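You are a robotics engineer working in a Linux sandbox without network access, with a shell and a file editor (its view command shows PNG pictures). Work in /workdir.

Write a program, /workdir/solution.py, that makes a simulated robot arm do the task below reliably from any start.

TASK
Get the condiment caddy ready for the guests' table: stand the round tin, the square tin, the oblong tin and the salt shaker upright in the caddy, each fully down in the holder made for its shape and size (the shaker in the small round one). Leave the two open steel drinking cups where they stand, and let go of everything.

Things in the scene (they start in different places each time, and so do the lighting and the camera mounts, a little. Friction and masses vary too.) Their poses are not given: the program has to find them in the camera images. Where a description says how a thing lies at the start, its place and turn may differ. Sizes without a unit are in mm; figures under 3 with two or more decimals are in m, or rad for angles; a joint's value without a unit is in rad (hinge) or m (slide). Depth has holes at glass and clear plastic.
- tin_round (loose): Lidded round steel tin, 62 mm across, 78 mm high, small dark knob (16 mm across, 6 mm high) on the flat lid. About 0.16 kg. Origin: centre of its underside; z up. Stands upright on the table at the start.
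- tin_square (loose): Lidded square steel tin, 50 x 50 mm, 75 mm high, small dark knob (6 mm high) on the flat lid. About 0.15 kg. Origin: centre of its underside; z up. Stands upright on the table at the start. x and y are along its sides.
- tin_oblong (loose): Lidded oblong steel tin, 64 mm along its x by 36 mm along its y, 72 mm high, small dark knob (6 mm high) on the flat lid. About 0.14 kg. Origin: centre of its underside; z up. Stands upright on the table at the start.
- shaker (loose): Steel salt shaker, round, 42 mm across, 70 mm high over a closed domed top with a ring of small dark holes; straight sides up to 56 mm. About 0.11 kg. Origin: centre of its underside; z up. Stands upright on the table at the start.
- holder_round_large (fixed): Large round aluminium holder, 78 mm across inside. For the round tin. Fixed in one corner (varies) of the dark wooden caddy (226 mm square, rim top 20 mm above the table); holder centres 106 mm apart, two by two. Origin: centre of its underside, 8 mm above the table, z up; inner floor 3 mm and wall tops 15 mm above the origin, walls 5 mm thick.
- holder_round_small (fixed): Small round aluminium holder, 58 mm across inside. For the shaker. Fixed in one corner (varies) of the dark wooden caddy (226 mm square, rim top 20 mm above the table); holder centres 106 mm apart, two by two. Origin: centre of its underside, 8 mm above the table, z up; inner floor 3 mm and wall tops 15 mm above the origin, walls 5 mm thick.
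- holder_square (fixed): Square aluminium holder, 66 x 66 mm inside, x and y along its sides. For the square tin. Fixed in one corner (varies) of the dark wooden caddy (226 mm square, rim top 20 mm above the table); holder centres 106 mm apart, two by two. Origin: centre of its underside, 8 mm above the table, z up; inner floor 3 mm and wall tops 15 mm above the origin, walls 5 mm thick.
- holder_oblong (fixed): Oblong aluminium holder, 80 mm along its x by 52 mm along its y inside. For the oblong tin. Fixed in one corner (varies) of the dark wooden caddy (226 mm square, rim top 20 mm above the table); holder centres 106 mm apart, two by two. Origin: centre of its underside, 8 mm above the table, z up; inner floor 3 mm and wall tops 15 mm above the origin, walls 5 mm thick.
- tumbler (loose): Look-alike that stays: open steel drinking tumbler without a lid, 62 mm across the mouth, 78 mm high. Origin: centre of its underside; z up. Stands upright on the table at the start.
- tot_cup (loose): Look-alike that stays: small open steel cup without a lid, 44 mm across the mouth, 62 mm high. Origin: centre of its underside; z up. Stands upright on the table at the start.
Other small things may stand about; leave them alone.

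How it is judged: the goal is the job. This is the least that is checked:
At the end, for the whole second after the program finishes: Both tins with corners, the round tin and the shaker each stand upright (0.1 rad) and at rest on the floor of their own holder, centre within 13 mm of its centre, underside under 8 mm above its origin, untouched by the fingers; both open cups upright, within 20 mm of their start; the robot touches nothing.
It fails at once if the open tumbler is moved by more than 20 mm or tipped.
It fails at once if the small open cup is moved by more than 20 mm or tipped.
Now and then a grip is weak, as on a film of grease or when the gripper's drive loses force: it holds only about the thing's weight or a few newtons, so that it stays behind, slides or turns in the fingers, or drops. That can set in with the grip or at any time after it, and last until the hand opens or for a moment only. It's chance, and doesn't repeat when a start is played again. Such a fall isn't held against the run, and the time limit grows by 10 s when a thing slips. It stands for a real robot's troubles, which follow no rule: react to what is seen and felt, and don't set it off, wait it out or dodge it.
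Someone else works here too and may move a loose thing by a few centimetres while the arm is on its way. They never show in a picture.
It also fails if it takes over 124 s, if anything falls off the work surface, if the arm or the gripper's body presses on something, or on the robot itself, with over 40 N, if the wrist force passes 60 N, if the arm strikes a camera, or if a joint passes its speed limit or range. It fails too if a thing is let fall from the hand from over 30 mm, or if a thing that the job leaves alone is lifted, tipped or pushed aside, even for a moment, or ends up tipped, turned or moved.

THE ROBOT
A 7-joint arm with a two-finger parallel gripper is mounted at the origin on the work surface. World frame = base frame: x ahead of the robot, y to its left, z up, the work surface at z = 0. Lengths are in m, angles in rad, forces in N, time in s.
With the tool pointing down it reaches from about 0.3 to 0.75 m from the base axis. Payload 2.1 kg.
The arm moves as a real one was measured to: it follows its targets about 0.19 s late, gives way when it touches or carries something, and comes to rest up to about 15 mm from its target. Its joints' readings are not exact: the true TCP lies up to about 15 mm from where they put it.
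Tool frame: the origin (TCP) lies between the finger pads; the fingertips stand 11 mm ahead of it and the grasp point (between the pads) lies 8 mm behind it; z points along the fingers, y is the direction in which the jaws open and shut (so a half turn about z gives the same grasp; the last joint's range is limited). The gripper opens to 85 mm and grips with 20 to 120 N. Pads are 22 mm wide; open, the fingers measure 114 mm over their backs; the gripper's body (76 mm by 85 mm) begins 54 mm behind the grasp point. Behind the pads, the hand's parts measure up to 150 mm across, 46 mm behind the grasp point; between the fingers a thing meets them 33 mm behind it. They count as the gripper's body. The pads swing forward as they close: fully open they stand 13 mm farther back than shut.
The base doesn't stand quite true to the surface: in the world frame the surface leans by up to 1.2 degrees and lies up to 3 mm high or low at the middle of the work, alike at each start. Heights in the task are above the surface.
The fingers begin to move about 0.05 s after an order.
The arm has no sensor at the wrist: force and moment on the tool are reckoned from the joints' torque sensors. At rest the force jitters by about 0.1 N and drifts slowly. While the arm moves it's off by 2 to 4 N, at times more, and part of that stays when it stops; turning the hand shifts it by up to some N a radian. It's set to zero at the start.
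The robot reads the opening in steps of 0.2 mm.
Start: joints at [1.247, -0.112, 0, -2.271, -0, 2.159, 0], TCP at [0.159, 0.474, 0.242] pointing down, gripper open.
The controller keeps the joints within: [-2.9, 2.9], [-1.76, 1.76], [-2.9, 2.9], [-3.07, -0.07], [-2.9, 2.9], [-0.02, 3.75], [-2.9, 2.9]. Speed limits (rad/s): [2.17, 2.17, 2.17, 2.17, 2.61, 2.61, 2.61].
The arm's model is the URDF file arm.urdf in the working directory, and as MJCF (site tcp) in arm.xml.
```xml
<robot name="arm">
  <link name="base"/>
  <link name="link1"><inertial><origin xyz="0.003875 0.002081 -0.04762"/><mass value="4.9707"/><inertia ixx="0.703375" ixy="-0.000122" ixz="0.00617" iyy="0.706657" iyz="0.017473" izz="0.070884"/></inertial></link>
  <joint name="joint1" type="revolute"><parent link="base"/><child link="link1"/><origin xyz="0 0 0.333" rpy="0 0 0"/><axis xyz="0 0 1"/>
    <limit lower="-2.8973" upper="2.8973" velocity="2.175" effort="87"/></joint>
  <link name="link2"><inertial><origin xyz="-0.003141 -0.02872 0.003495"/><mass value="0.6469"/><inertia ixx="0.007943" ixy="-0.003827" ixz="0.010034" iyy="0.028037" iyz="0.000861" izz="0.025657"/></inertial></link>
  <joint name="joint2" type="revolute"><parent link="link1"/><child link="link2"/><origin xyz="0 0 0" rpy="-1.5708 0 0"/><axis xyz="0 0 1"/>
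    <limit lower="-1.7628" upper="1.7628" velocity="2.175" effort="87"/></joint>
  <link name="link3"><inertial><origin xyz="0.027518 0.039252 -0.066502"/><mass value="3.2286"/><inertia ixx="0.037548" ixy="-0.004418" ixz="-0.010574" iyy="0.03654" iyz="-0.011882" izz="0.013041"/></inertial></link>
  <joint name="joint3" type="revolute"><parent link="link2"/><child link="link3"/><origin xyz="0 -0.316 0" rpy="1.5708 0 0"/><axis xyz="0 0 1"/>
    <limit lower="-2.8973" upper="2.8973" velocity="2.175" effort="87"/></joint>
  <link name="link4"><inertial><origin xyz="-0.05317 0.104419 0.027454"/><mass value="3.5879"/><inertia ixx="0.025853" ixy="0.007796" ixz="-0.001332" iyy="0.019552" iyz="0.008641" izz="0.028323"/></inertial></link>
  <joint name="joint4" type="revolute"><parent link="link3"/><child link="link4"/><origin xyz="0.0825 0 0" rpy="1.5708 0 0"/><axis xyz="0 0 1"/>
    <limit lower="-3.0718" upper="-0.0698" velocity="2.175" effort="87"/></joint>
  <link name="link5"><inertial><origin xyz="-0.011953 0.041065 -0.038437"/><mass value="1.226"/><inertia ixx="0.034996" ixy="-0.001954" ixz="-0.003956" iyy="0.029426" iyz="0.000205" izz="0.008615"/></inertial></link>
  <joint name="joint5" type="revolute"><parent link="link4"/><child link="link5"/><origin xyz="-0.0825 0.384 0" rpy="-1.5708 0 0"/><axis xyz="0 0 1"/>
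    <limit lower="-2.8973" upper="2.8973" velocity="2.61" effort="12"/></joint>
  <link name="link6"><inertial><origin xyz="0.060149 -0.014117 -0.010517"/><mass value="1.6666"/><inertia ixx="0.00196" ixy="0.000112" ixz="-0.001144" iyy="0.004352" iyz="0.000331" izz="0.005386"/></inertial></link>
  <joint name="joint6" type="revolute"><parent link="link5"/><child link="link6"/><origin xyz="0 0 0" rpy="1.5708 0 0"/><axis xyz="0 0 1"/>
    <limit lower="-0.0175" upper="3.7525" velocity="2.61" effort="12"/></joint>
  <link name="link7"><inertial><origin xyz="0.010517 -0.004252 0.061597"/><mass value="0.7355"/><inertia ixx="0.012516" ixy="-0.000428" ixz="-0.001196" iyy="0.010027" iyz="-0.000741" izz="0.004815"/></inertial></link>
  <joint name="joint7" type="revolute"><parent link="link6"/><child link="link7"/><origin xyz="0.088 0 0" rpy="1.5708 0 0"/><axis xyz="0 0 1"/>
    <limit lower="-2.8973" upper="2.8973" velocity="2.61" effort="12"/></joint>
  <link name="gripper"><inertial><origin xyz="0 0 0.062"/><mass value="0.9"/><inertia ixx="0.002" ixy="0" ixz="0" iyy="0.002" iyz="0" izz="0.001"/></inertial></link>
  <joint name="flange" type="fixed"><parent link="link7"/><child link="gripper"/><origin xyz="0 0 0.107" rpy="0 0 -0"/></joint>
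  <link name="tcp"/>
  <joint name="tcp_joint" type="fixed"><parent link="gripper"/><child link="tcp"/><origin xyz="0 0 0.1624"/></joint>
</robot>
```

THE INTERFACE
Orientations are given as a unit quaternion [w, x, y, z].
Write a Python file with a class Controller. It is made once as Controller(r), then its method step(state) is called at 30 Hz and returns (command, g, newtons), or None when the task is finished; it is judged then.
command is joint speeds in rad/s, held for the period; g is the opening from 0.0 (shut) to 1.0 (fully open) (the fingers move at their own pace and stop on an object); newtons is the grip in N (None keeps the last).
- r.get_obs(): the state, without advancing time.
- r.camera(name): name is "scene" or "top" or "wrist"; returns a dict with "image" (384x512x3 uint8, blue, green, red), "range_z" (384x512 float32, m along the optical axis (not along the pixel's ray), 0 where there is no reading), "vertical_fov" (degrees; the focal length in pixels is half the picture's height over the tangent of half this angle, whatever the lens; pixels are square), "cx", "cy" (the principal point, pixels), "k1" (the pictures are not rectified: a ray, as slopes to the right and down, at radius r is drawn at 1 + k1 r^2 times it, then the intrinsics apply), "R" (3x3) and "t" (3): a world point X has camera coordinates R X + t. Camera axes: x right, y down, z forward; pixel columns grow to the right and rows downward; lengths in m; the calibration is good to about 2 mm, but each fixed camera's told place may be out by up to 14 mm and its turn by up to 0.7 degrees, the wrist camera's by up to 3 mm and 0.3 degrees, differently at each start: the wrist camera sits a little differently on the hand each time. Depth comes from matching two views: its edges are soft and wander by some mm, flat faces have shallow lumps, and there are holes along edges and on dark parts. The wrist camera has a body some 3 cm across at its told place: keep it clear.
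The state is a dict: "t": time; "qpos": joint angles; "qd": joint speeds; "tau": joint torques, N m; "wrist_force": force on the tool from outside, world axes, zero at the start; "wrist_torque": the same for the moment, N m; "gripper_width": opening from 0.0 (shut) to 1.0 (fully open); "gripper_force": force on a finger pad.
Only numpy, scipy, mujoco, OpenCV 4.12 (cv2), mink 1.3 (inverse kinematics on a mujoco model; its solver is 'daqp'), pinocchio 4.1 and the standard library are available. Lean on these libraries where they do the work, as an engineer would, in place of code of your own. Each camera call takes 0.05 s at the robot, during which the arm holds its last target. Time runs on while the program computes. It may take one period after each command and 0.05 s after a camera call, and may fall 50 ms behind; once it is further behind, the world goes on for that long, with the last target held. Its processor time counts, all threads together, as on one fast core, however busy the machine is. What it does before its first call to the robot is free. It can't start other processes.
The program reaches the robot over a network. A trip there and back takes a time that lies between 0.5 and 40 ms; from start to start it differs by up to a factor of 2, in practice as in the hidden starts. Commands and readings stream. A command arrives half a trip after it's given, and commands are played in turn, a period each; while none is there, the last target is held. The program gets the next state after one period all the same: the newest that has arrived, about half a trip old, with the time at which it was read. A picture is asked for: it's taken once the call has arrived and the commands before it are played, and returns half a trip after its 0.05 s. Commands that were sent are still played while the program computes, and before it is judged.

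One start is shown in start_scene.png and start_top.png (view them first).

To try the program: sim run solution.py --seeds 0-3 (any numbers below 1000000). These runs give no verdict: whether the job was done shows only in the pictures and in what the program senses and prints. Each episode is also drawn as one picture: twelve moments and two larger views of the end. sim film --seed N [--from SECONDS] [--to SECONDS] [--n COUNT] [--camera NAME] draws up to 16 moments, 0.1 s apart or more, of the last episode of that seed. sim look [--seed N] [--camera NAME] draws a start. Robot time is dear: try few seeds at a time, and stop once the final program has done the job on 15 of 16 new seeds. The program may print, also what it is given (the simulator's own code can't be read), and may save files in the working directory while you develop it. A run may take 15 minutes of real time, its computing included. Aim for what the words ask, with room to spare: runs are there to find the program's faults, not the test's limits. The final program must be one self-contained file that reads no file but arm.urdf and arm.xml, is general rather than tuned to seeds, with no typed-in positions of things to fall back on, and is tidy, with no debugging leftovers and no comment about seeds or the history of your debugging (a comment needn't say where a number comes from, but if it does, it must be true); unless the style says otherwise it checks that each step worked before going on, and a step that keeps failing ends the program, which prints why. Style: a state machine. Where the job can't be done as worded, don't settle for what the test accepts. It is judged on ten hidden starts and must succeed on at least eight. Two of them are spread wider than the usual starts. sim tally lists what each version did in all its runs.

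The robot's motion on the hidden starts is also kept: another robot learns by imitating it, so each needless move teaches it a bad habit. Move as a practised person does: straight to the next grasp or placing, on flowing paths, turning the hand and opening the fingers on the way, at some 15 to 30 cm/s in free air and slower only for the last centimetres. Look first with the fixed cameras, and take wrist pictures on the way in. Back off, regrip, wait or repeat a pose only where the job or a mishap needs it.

View /workdir/start_scene.png

View /workdir/start_top.png

```bash
cd /workdir; ls -la; cat arm.xml; sim --help; nproc; python -V
```

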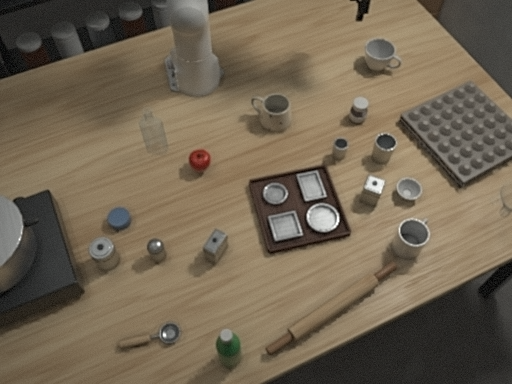

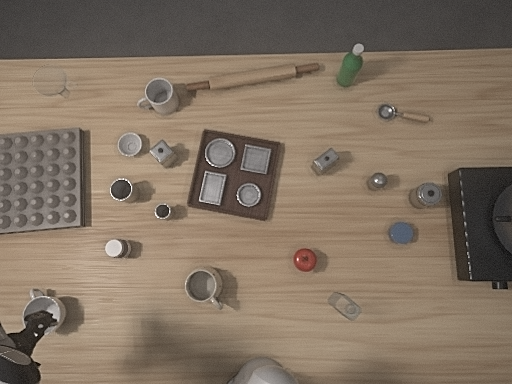

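```text
total 580
drwxr-xr-x  3 agent agent   4096 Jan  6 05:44 .
drwxr-xr-x 23 root  root    4096 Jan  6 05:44 ..
-rw-r--r--  1 agent agent   3563 Jan  1  1970 arm.urdf
-rw-r--r--  1 agent agent   2533 Jan  1  1970 arm.xml
drwxr-xr-x  2 agent agent   4096 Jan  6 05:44 pics
-rw-r--r--  1 agent agent 287983 Jan  1  1970 start_scene.png
-rw-r--r--  1 agent agent 278828 Jan  1  1970 start_top.png
<mujoco model="arm">
  <compiler angle="radian" eulerseq="XYZ"/>
  <worldbody>
    <body name="link1" pos="0 0 0.333" euler="0 0 0">
      <joint name="joint1" axis="0 0 1" range="-2.8973 2.8973" armature="0.186"/>
      <inertial pos="0.003875 0.002081 -0.04762" mass="4.9707" fullinertia="0.703375 0.706657 0.070884 -0.000122 0.00617 0.017473"/>
      <body name="link2" pos="0 0 0" euler="-1.5708 0 0">
        <joint name="joint2" axis="0 0 1" range="-1.7628 1.7628" armature="0.12"/>
        <inertial pos="-0.003141 -0.02872 0.003495" mass="0.6469" fullinertia="0.007943 0.028037 0.025657 -0.003827 0.010034 0.000861"/>
        <body name="link3" pos="0 -0.316 0" euler="1.5708 0 0">
          <joint name="joint3" axis="0 0 1" range="-2.8973 2.8973" armature="0.113"/>
          <inertial pos="0.027518 0.039252 -0.066502" mass="3.2286" fullinertia="0.037548 0.03654 0.013041 -0.004418 -0.010574 -0.011882"/>
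          <body name="link4" pos="0.0825 0 0" euler="1.5708 0 0">
            <joint name="joint4" axis="0 0 1" range="-3.0718 -0.0698" armature="0.0824"/>
            <inertial pos="-0.05317 0.104419 0.027454" mass="3.5879" fullinertia="0.025853 0.019552 0.028323 0.007796 -0.001332 0.008641"/>
            <body name="link5" pos="-0.0825 0.384 0" euler="-1.5708 0 0">
              <joint name="joint5" axis="0 0 1" range="-2.8973 2.8973" armature="0.0737"/>
              <inertial pos="-0.011953 0.041065 -0.038437" mass="1.226" fullinertia="0.034996 0.029426 0.008615 -0.001954 -0.003956 0.000205"/>
              <body name="link6" pos="0 0 0" euler="1.5708 0 0">
                <joint name="joint6" axis="0 0 1" range="-0.0175 3.7525" armature="0.0347"/>
                <inertial pos="0.060149 -0.014117 -0.010517" mass="1.6666" fullinertia="0.00196 0.004352 0.005386 0.000112 -0.001144 0.000331"/>
                <body name="link7" pos="0.088 0 0" euler="1.5708 0 0">
                  <joint name="joint7" axis="0 0 1" range="-2.8973 2.8973" armature="0.0344"/>
                  <inertial pos="0.010517 -0.004252 0.061597" mass="0.7355" fullinertia="0.012516 0.010027 0.004815 -0.000428 -0.001196 -0.000741"/>
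                  <body name="gripper" pos="0 0 0.107" euler="0 0 -0">
                    <inertial pos="0 0 0.062" mass="0.9" diaginertia="0.002 0.002 0.001"/>
                    <site name="tcp" pos="0 0 0.1624"/>
                  </body>
                </body>
              </body>
            </body>
          </body>
        </body>
      </body>
    </body>
  </worldbody>
</mujoco>usage: sim [-h] {run,look,film,tally} ...

positional arguments:
  {run,look,film,tally}

options:
  -h, --help            show this help message and exit
4
Python 3.13.15
```

```bash
cd /workdir; for c in run look film tally; do sim $c -h; done; ls pics; which sim; python -c "import matplotlib; print(matplotlib.__version__)"; pip list 2>/dev/null
```

```text
usage: sim run [-h] [--seeds SEEDS] [--film] program

positional arguments:
  program

options:
  -h, --help     show this help message and exit
  --seeds SEEDS
  --film
usage: sim look [-h] [--seed SEED] [--camera CAMERA]

options:
  -h, --help       show this help message and exit
  --seed SEED
  --camera CAMERA
usage: sim film [-h] [--seed SEED] [--from START] [--to STOP] [--n N]
                [--camera CAMERA]

options:
  -h, --help       show this help message and exit
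  --seed SEED
  --from START
  --to STOP
  --n N
  --camera CAMERA
usage: sim tally [-h] [program]

positional arguments:
  program

options:
  -h, --help  show this help message and exit
/bin/sim
Traceback (most recent call last):
  File "<string>", line 1, in <module>
    import matplotlib; print(matplotlib.__version__)
    ^^^^^^^^^^^^^^^^^
ModuleNotFoundError: No module named 'matplotlib'
```

```bash
cd /workdir; mkdir -p data; cat > grab.py <<'E'
import numpy as np, pickle, time, os, hashlib
class Controller:
    def __init__(s,r):
        s.r=r
    def step(s,st):
        d={'st':st}
        for n in ('top','scene','wrist'):
            d[n]=s.r.camera(n)
        d['top2']=s.r.camera('top')
        d['st2']=s.r.get_obs()
        h=hashlib.md5(d['top']['t'].tobytes()).hexdigest()[:6]
        pickle.dump(d,open(f'/workdir/data/g_{h}.pkl','wb'))
        print('SAVED',h,st,d['st2']['t'])
        for n in ('top','scene','wrist'): print(n,{k:v for k,v in d[n].items() if k not in('image','range_z')})
        return None
E
time sim run grab.py --seeds 0-7; ls data pics
```

```text
seed 0: ran (1.56 s)
  peaks (forces smoothed over 0.04 s; joint_speed as a share of its limit): {'wrist_N': 0.02, 'joint_speed': 0.0}
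  printed:
    SAVED f212ea {'t': 0.0, 'qpos': array([ 1.24699871e+00, -1.10929446e-01,  2.56735094e-06, -2.27090787e+00,
           -4.15935905e-08,  2.15912155e+00,  2.54714892e-06]), 'qd': array([-0.00135476, -0.00050051, -0.00105594, -0.00012724,  0.00031959,
            0.00211015,  0.00050209]), 'tau': array([ -0.18266106, -26.56187442,  -0.30478511,  22.37987427,
             0.5742068 ,   2.43189985,   0.04326128]), 'wrist_force': array([0., 0., 0.]), 'wrist_torque': array([-0.00214796, -0.00138938, -0.00323088]), 'gripper_force': 0.0, 'gripper_width': 0.9989929742388759} 0.25
    top {'vertical_fov': 50.51096947357324, 'cx': 251.79687000839786, 'cy': 191.19742047503993, 'k1': 0.015918915418871894, 'R': array([[-0.01300235, -0.99987667, -0.00880792],
           [-0.98508341,  0.01432055, -0.17148059],
           [ 0.17158558,  0.00644689, -0.98514812]]), 't': array([-0.00120276,  0.52000722,  1.09428877])}
    scene {'vertical_fov': 41.07439633132067, 'cx': 260.001394546374, 'cy': 194.968899744862, 'k1': -0.04635503060765351, 'R': array([[ 0.48284187,  0.87562168,  0.01226373],
           [ 0.74813756, -0.40518406, -0.52546748],
           [-0.45514165,  0.26289265, -0.8507253 ]]), 't': array([-0.25151597, -0.34480359,  1.68668127])}
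    wrist {'vertical_fov': 57.7891932355168, 'cx': 250.39370626839994, 'cy': 191.12499368967957, 'k1': -0.09119869121151705, 'R': array([[-9.47898832e-01,  3.18571165e-01,  4.65714888e-04],
           [ 3.03301911e-01,  9.02016534e-01,  3.07203717e-01],
           [ 9.74461635e-02,  2.91339297e-01, -9.51643662e-01]]), 't': array([-0.00277991, -0.51485108,  0.22604417])}
seed 1: ran (1.58 s)
  peaks (forces smoothed over 0.04 s; joint_speed as a share of its limit): {'wrist_N': 0.02, 'joint_speed': 0.0}
  printed:
    SAVED 7c307f {'t': 0.0, 'qpos': array([ 1.24700033e+00, -1.10927961e-01,  3.07423788e-07, -2.27090949e+00,
            4.16176916e-07,  2.15912584e+00, -6.55881880e-07]), 'qd': array([-1.16144817e-03, -9.55356913e-06,  1.46624471e-03,  1.01640894e-03,
            4.85535001e-04,  1.10668999e-03,  8.80827669e-04]), 'tau': array([ -0.182092  , -26.55764005,  -0.30274949,  22.38491481,
             0.57797872,   2.43352615,   0.04319498]), 'wrist_force': array([0., 0., 0.]), 'wrist_torque': array([ 0.00318826, -0.0072946 ,  0.00215818]), 'gripper_force': 0.0, 'gripper_width': 0.9989929742388759} 0.275
    top {'vertical_fov': 50.51096947357324, 'cx': 251.79687000839786, 'cy': 191.19742047503993, 'k1': 0.015918915418871894, 'R': array([[-0.01963093, -0.99961446, -0.01963567],
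           [-0.9833634 ,  0.02285162, -0.18020605],
           [ 0.18058528,  0.01577139, -0.98343287]]), 't': array([0.02678654, 0.50527147, 1.10894603])}
    scene {'vertical_fov': 41.07439633132067, 'cx': 260.001394546374, 'cy': 194.968899744862, 'k1': -0.04635503060765351, 'R': array([[ 0.50529399,  0.8627909 ,  0.01642704],
           [ 0.73120414, -0.41796569, -0.5391152 ],
           [-0.45827774,  0.28442319, -0.84207183]]), 't': array([-0.27340052, -0.35001375,  1.65634403])}
    wrist {'vertical_fov': 57.7891932355168, 'cx': 250.39370626839994, 'cy': 191.12499368967957, 'k1': -0.09119869121151705, 'R': array([[-9.47898818e-01,  3.18571207e-01,  4.65733331e-04],
           [ 3.03301942e-01,  9.02016477e-01,  3.07203853e-01],
           [ 9.74462030e-02,  2.91339427e-01, -9.51643618e-01]]), 't': array([-0.00277901, -0.51485135,  0.22604507])}
seed 2: ran (1.55 s)
  peaks (forces smoothed over 0.04 s; joint_speed as a share of its limit): {'wrist_N': 0.02, 'joint_speed': 0.0}
  printed:
    SAVED b2c866 {'t': 0.0, 'qpos': array([ 1.24700251e+00, -1.10927905e-01,  1.34966193e-06, -2.27090802e+00,
           -1.34688501e-06,  2.15912714e+00,  4.24082441e-07]), 'qd': array([ 0.00079131,  0.0005179 ,  0.00083115, -0.00109101,  0.00032234,
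            0.00043215,  0.00047218]), 'tau': array([ -0.18273745, -26.56152673,  -0.30907809,  22.37982808,
             0.57536685,   2.43218723,   0.03868114]), 'wrist_force': array([0., 0., 0.]), 'wrist_torque': array([ 0.00080295,  0.00418906, -0.00228152]), 'gripper_force': 0.0, 'gripper_width': 0.9989929742388759} 0.25
    top {'vertical_fov': 50.51096947357324, 'cx': 251.79687000839786, 'cy': 191.19742047503993, 'k1': 0.015918915418871894, 'R': array([[ 0.0131676 , -0.99979197,  0.01557689],
           [-0.98370898, -0.01574583, -0.17907737],
           [ 0.17928539, -0.0129651 , -0.98371167]]), 't': array([-0.01206799,  0.52491848,  1.12051627])}
    scene {'vertical_fov': 41.07439633132067, 'cx': 260.001394546374, 'cy': 194.968899744862, 'k1': -0.04635503060765351, 'R': array([[ 0.47745283,  0.87865545,  0.0018454 ],
           [ 0.74964406, -0.40625193, -0.52248747],
           [-0.45833676,  0.25084652, -0.85264497]]), 't': array([-0.25031724, -0.36948821,  1.67395574])}
    wrist {'vertical_fov': 57.7891932355168, 'cx': 250.39370626839994, 'cy': 191.12499368967957, 'k1': -0.09119869121151705, 'R': array([[-9.47898866e-01,  3.18571065e-01,  4.65611073e-04],
           [ 3.03301767e-01,  9.02016520e-01,  3.07203899e-01],
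           [ 9.74462844e-02,  2.91339448e-01, -9.51643603e-01]]), 't': array([-0.00277647, -0.51485287,  0.22604515])}
seed 3: ran (1.56 s)
  peaks (forces smoothed over 0.04 s; joint_speed as a share of its limit): {'wrist_N': 0.02, 'joint_speed': 0.0}
  printed:
    SAVED adbf24 {'t': 0.0, 'qpos': array([ 1.24700094e+00, -1.10928197e-01, -2.68880888e-07, -2.27090821e+00,
            2.59719403e-06,  2.15912498e+00,  9.35071272e-07]), 'qd': array([ 0.00010125,  0.00077881, -0.00022198, -0.00078321, -0.00031814,
           -0.00070114,  0.00029978]), 'tau': array([ -0.17843846, -26.5597185 ,  -0.30686738,  22.37596103,
             0.57525676,   2.43464497,   0.04407871]), 'wrist_force': array([0., 0., 0.]), 'wrist_torque': array([-0.00212193, -0.00294986, -0.00451085]), 'gripper_force': 0.0, 'gripper_width': 0.9989929742388759} 0.25
    top {'vertical_fov': 50.51096947357324, 'cx': 251.79687000839786, 'cy': 191.19742047503993, 'k1': 0.015918915418871894, 'R': array([[ 0.02344084, -0.99964899, -0.01234578],
           [-0.98903224, -0.021387  , -0.14614318],
           [ 0.14582784,  0.01563609, -0.98918641]]), 't': array([0.00151464, 0.49872435, 1.13483161])}
    scene {'vertical_fov': 41.07439633132067, 'cx': 260.001394546374, 'cy': 194.968899744862, 'k1': -0.04635503060765351, 'R': array([[ 0.47846305,  0.8781059 ,  0.00177043],
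           [ 0.75060483, -0.40794218, -0.51978415],
           [-0.4557033 ,  0.2500264 , -0.85429579]]), 't': array([-0.24048566, -0.38059274,  1.6783526 ])}
    wrist {'vertical_fov': 57.7891932355168, 'cx': 250.39370626839994, 'cy': 191.12499368967957, 'k1': -0.09119869121151705, 'R': array([[-9.47898832e-01,  3.18571165e-01,  4.65714888e-04],
           [ 3.03301911e-01,  9.02016534e-01,  3.07203717e-01],
           [ 9.74461635e-02,  2.91339297e-01, -9.51643662e-01]]), 't': array([-0.00277884, -0.51485151,  0.2260448 ])}
seed 4: ran (1.55 s)
  peaks (forces smoothed over 0.04 s; joint_speed as a share of its limit): {'wrist_N': 0.02, 'joint_speed': 0.0}
  printed:
    SAVED 7ef25d {'t': 0.0, 'qpos': array([ 1.24700071e+00, -1.10927892e-01,  8.92061203e-07, -2.27090691e+00,
            7.54211891e-07,  2.15912487e+00, -2.58149901e-06]), 'qd': array([-0.000415  , -0.00054006, -0.00056801,  0.00018454,  0.00018889,
           -0.00016159,  0.00029636]), 'tau': array([ -0.18121787, -26.56495362,  -0.30841475,  22.38060461,
             0.57333049,   2.4377617 ,   0.03765536]), 'wrist_force': array([0., 0., 0.]), 'wrist_torque': array([ 0.00837854, -0.00601782,  0.00899759]), 'gripper_force': 0.0, 'gripper_width': 0.9989929742388759} 0.25
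    top {'vertical_fov': 50.51096947357324, 'cx': 251.79687000839786, 'cy': 191.19742047503993, 'k1': 0.015918915418871894, 'R': array([[ 0.00642914, -0.99967414, -0.02470365],
           [-0.98337545, -0.0018373 , -0.18157464],
           [ 0.18147008,  0.02546033, -0.98306682]]), 't': array([0.01075256, 0.50941457, 1.1078895 ])}
    scene {'vertical_fov': 41.07439633132067, 'cx': 260.001394546374, 'cy': 194.968899744862, 'k1': -0.04635503060765351, 'R': array([[ 0.4744098 ,  0.88030307, -0.00135899],
           [ 0.739744  , -0.3994961 , -0.54146254],
           [-0.47719405,  0.25586983, -0.84072378]]), 't': array([-0.24942698, -0.32298099,  1.68706867])}
    wrist {'vertical_fov': 57.7891932355168, 'cx': 250.39370626839994, 'cy': 191.12499368967957, 'k1': -0.09119869121151705, 'R': array([[-9.47898866e-01,  3.18571065e-01,  4.65611073e-04],
           [ 3.03301767e-01,  9.02016520e-01,  3.07203899e-01],
           [ 9.74462844e-02,  2.91339448e-01, -9.51643603e-01]]), 't': array([-0.00277949, -0.51485093,  0.22604533])}
seed 5: ran (1.55 s)
  peaks (forces smoothed over 0.04 s; joint_speed as a share of its limit): {'wrist_N': 0.02, 'joint_speed': 0.0}
  printed:
    SAVED 1f169d {'t': 0.0, 'qpos': array([ 1.24700106e+00, -1.10929611e-01,  4.70696955e-07, -2.27091068e+00,
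            1.06205110e-06,  2.15912283e+00, -3.07231143e-06]), 'qd': array([-0.00068119, -0.00112486,  0.00044091, -0.00014785,  0.00026458,
           -0.00156411, -0.00047012]), 'tau': array([ -0.17945172, -26.56598208,  -0.30453388,  22.37401197,
             0.57256639,   2.43113563,   0.04498926]), 'wrist_force': array([0., 0., 0.]), 'wrist_torque': array([-0.00070808,  0.00189531,  0.00303821]), 'gripper_force': 0.0, 'gripper_width': 0.9989929742388759} 0.25
    top {'vertical_fov': 50.51096947357324, 'cx': 251.79687000839786, 'cy': 191.19742047503993, 'k1': 0.015918915418871894, 'R': array([[-0.02137575, -0.99974927,  0.00666891],
           [-0.9853488 ,  0.01993798, -0.16938187],
           [ 0.16920644, -0.01019187, -0.98552793]]), 't': array([0.00590652, 0.50502991, 1.10255553])}
    scene {'vertical_fov': 41.07439633132067, 'cx': 260.001394546374, 'cy': 194.968899744862, 'k1': -0.04635503060765351, 'R': array([[ 0.47772468,  0.87842246,  0.01237348],
           [ 0.75194734, -0.40157791, -0.52279095],
           [-0.4542624 ,  0.25905435, -0.85237111]]), 't': array([-0.24323881, -0.37079013,  1.6777585 ])}
    wrist {'vertical_fov': 57.7891932355168, 'cx': 250.39370626839994, 'cy': 191.12499368967957, 'k1': -0.09119869121151705, 'R': array([[-9.47898866e-01,  3.18571065e-01,  4.65611073e-04],
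           [ 3.03301767e-01,  9.02016520e-01,  3.07203899e-01],
           [ 9.74462844e-02,  2.91339448e-01, -9.51643603e-01]]), 't': array([-0.00277696, -0.51485278,  0.22604455])}
seed 6: ran (1.54 s)
  peaks (forces smoothed over 0.04 s; joint_speed as a share of its limit): {'wrist_N': 0.02, 'joint_speed': 0.0}
  printed:
    SAVED 6b30b9 {'t': 0.0, 'qpos': array([ 1.24699856e+00, -1.10929877e-01,  4.12165550e-07, -2.27090890e+00,
           -1.88542617e-06,  2.15912686e+00, -2.68516944e-07]), 'qd': array([ 5.43727388e-05, -6.43552263e-04, -3.82958762e-04,  2.82324204e-04,
           -4.90692772e-05, -2.42356681e-04,  4.21549839e-04]), 'tau': array([ -0.17762692, -26.55785948,  -0.3046044 ,  22.38063387,
             0.57069533,   2.43435772,   0.04023862]), 'wrist_force': array([0., 0., 0.]), 'wrist_torque': array([0.00368609, 0.00134141, 0.00170963]), 'gripper_force': 0.0, 'gripper_width': 0.9989929742388759} 0.2417
    top {'vertical_fov': 50.51096947357324, 'cx': 251.79687000839786, 'cy': 191.19742047503993, 'k1': 0.015918915418871894, 'R': array([[ 0.01575518, -0.99987291, -0.00243884],
           [-0.98714572, -0.01516657, -0.15910156],
           [ 0.15904435,  0.00491417, -0.98725921]]), 't': array([-0.0194034 ,  0.51802056,  1.11168955])}
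    scene {'vertical_fov': 41.07439633132067, 'cx': 260.001394546374, 'cy': 194.968899744862, 'k1': -0.04635503060765351, 'R': array([[ 0.4917483 ,  0.87065606,  0.01190093],
           [ 0.7449033 , -0.41356683, -0.52352799],
           [-0.45089098,  0.26630904, -0.85192536]]), 't': array([-0.26559408, -0.35326663,  1.67853597])}
    wrist {'vertical_fov': 57.7891932355168, 'cx': 250.39370626839994, 'cy': 191.12499368967957, 'k1': -0.09119869121151705, 'R': array([[-9.47898909e-01,  3.18570936e-01,  4.65602997e-04],
           [ 3.03301646e-01,  9.02016574e-01,  3.07203860e-01],
           [ 9.74462397e-02,  2.91339422e-01, -9.51643616e-01]]), 't': array([-0.00277898, -0.51485129,  0.22604511])}
seed 7: ran (1.56 s)
  peaks (forces smoothed over 0.04 s; joint_speed as a share of its limit): {'wrist_N': 0.02, 'joint_speed': 0.0}
  printed:
    SAVED 9a9d8c {'t': 0.0, 'qpos': array([ 1.24699916e+00, -1.10927837e-01,  6.68867517e-08, -2.27091130e+00,
            7.67275256e-07,  2.15912336e+00, -3.53696549e-07]), 'qd': array([ 2.70661235e-05,  1.63036834e-04,  1.12377502e-03, -8.84881025e-04,
            1.69015498e-04,  6.20415162e-04, -1.98697814e-04]), 'tau': array([ -0.17397255, -26.56446287,  -0.31164681,  22.38455234,
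             0.57301916,   2.42734747,   0.0435725 ]), 'wrist_force': array([0., 0., 0.]), 'wrist_torque': array([-0.00449951,  0.00301325,  0.00816309]), 'gripper_force': 0.0, 'gripper_width': 0.9989929742388759} 0.25
    top {'vertical_fov': 50.51096947357324, 'cx': 251.79687000839786, 'cy': 191.19742047503993, 'k1': 0.015918915418871894, 'R': array([[ 0.03305586, -0.99922375, -0.02142926],
           [-0.98096502, -0.02833193, -0.19210655],
           [ 0.19135029,  0.0273716 , -0.98114008]]), 't': array([-3.78708011e-04,  5.10261371e-01,  1.09068045e+00])}
    scene {'vertical_fov': 41.07439633132067, 'cx': 260.001394546374, 'cy': 194.968899744862, 'k1': -0.04635503060765351, 'R': array([[ 0.51996309,  0.854147  , -0.00844302],
           [ 0.72235948, -0.44496964, -0.52933807],
           [-0.45588942,  0.26913736, -0.84836898]]), 't': array([-0.263382  , -0.34684874,  1.64844498])}
    wrist {'vertical_fov': 57.7891932355168, 'cx': 250.39370626839994, 'cy': 191.12499368967957, 'k1': -0.09119869121151705, 'R': array([[-9.47898832e-01,  3.18571165e-01,  4.65714888e-04],
           [ 3.03301911e-01,  9.02016534e-01,  3.07203717e-01],
           [ 9.74461635e-02,  2.91339297e-01, -9.51643662e-01]]), 't': array([-0.00277908, -0.51485066,  0.22604674])}
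8 run
data:
g_1f169d.pkl
g_6b30b9.pkl
g_7c307f.pkl
g_7ef25d.pkl
g_9a9d8c.pkl
g_adbf24.pkl
g_b2c866.pkl
g_f212ea.pkl

pics:

real	0m18.181s
user	0m0.034s
sys	0m0.008s
```

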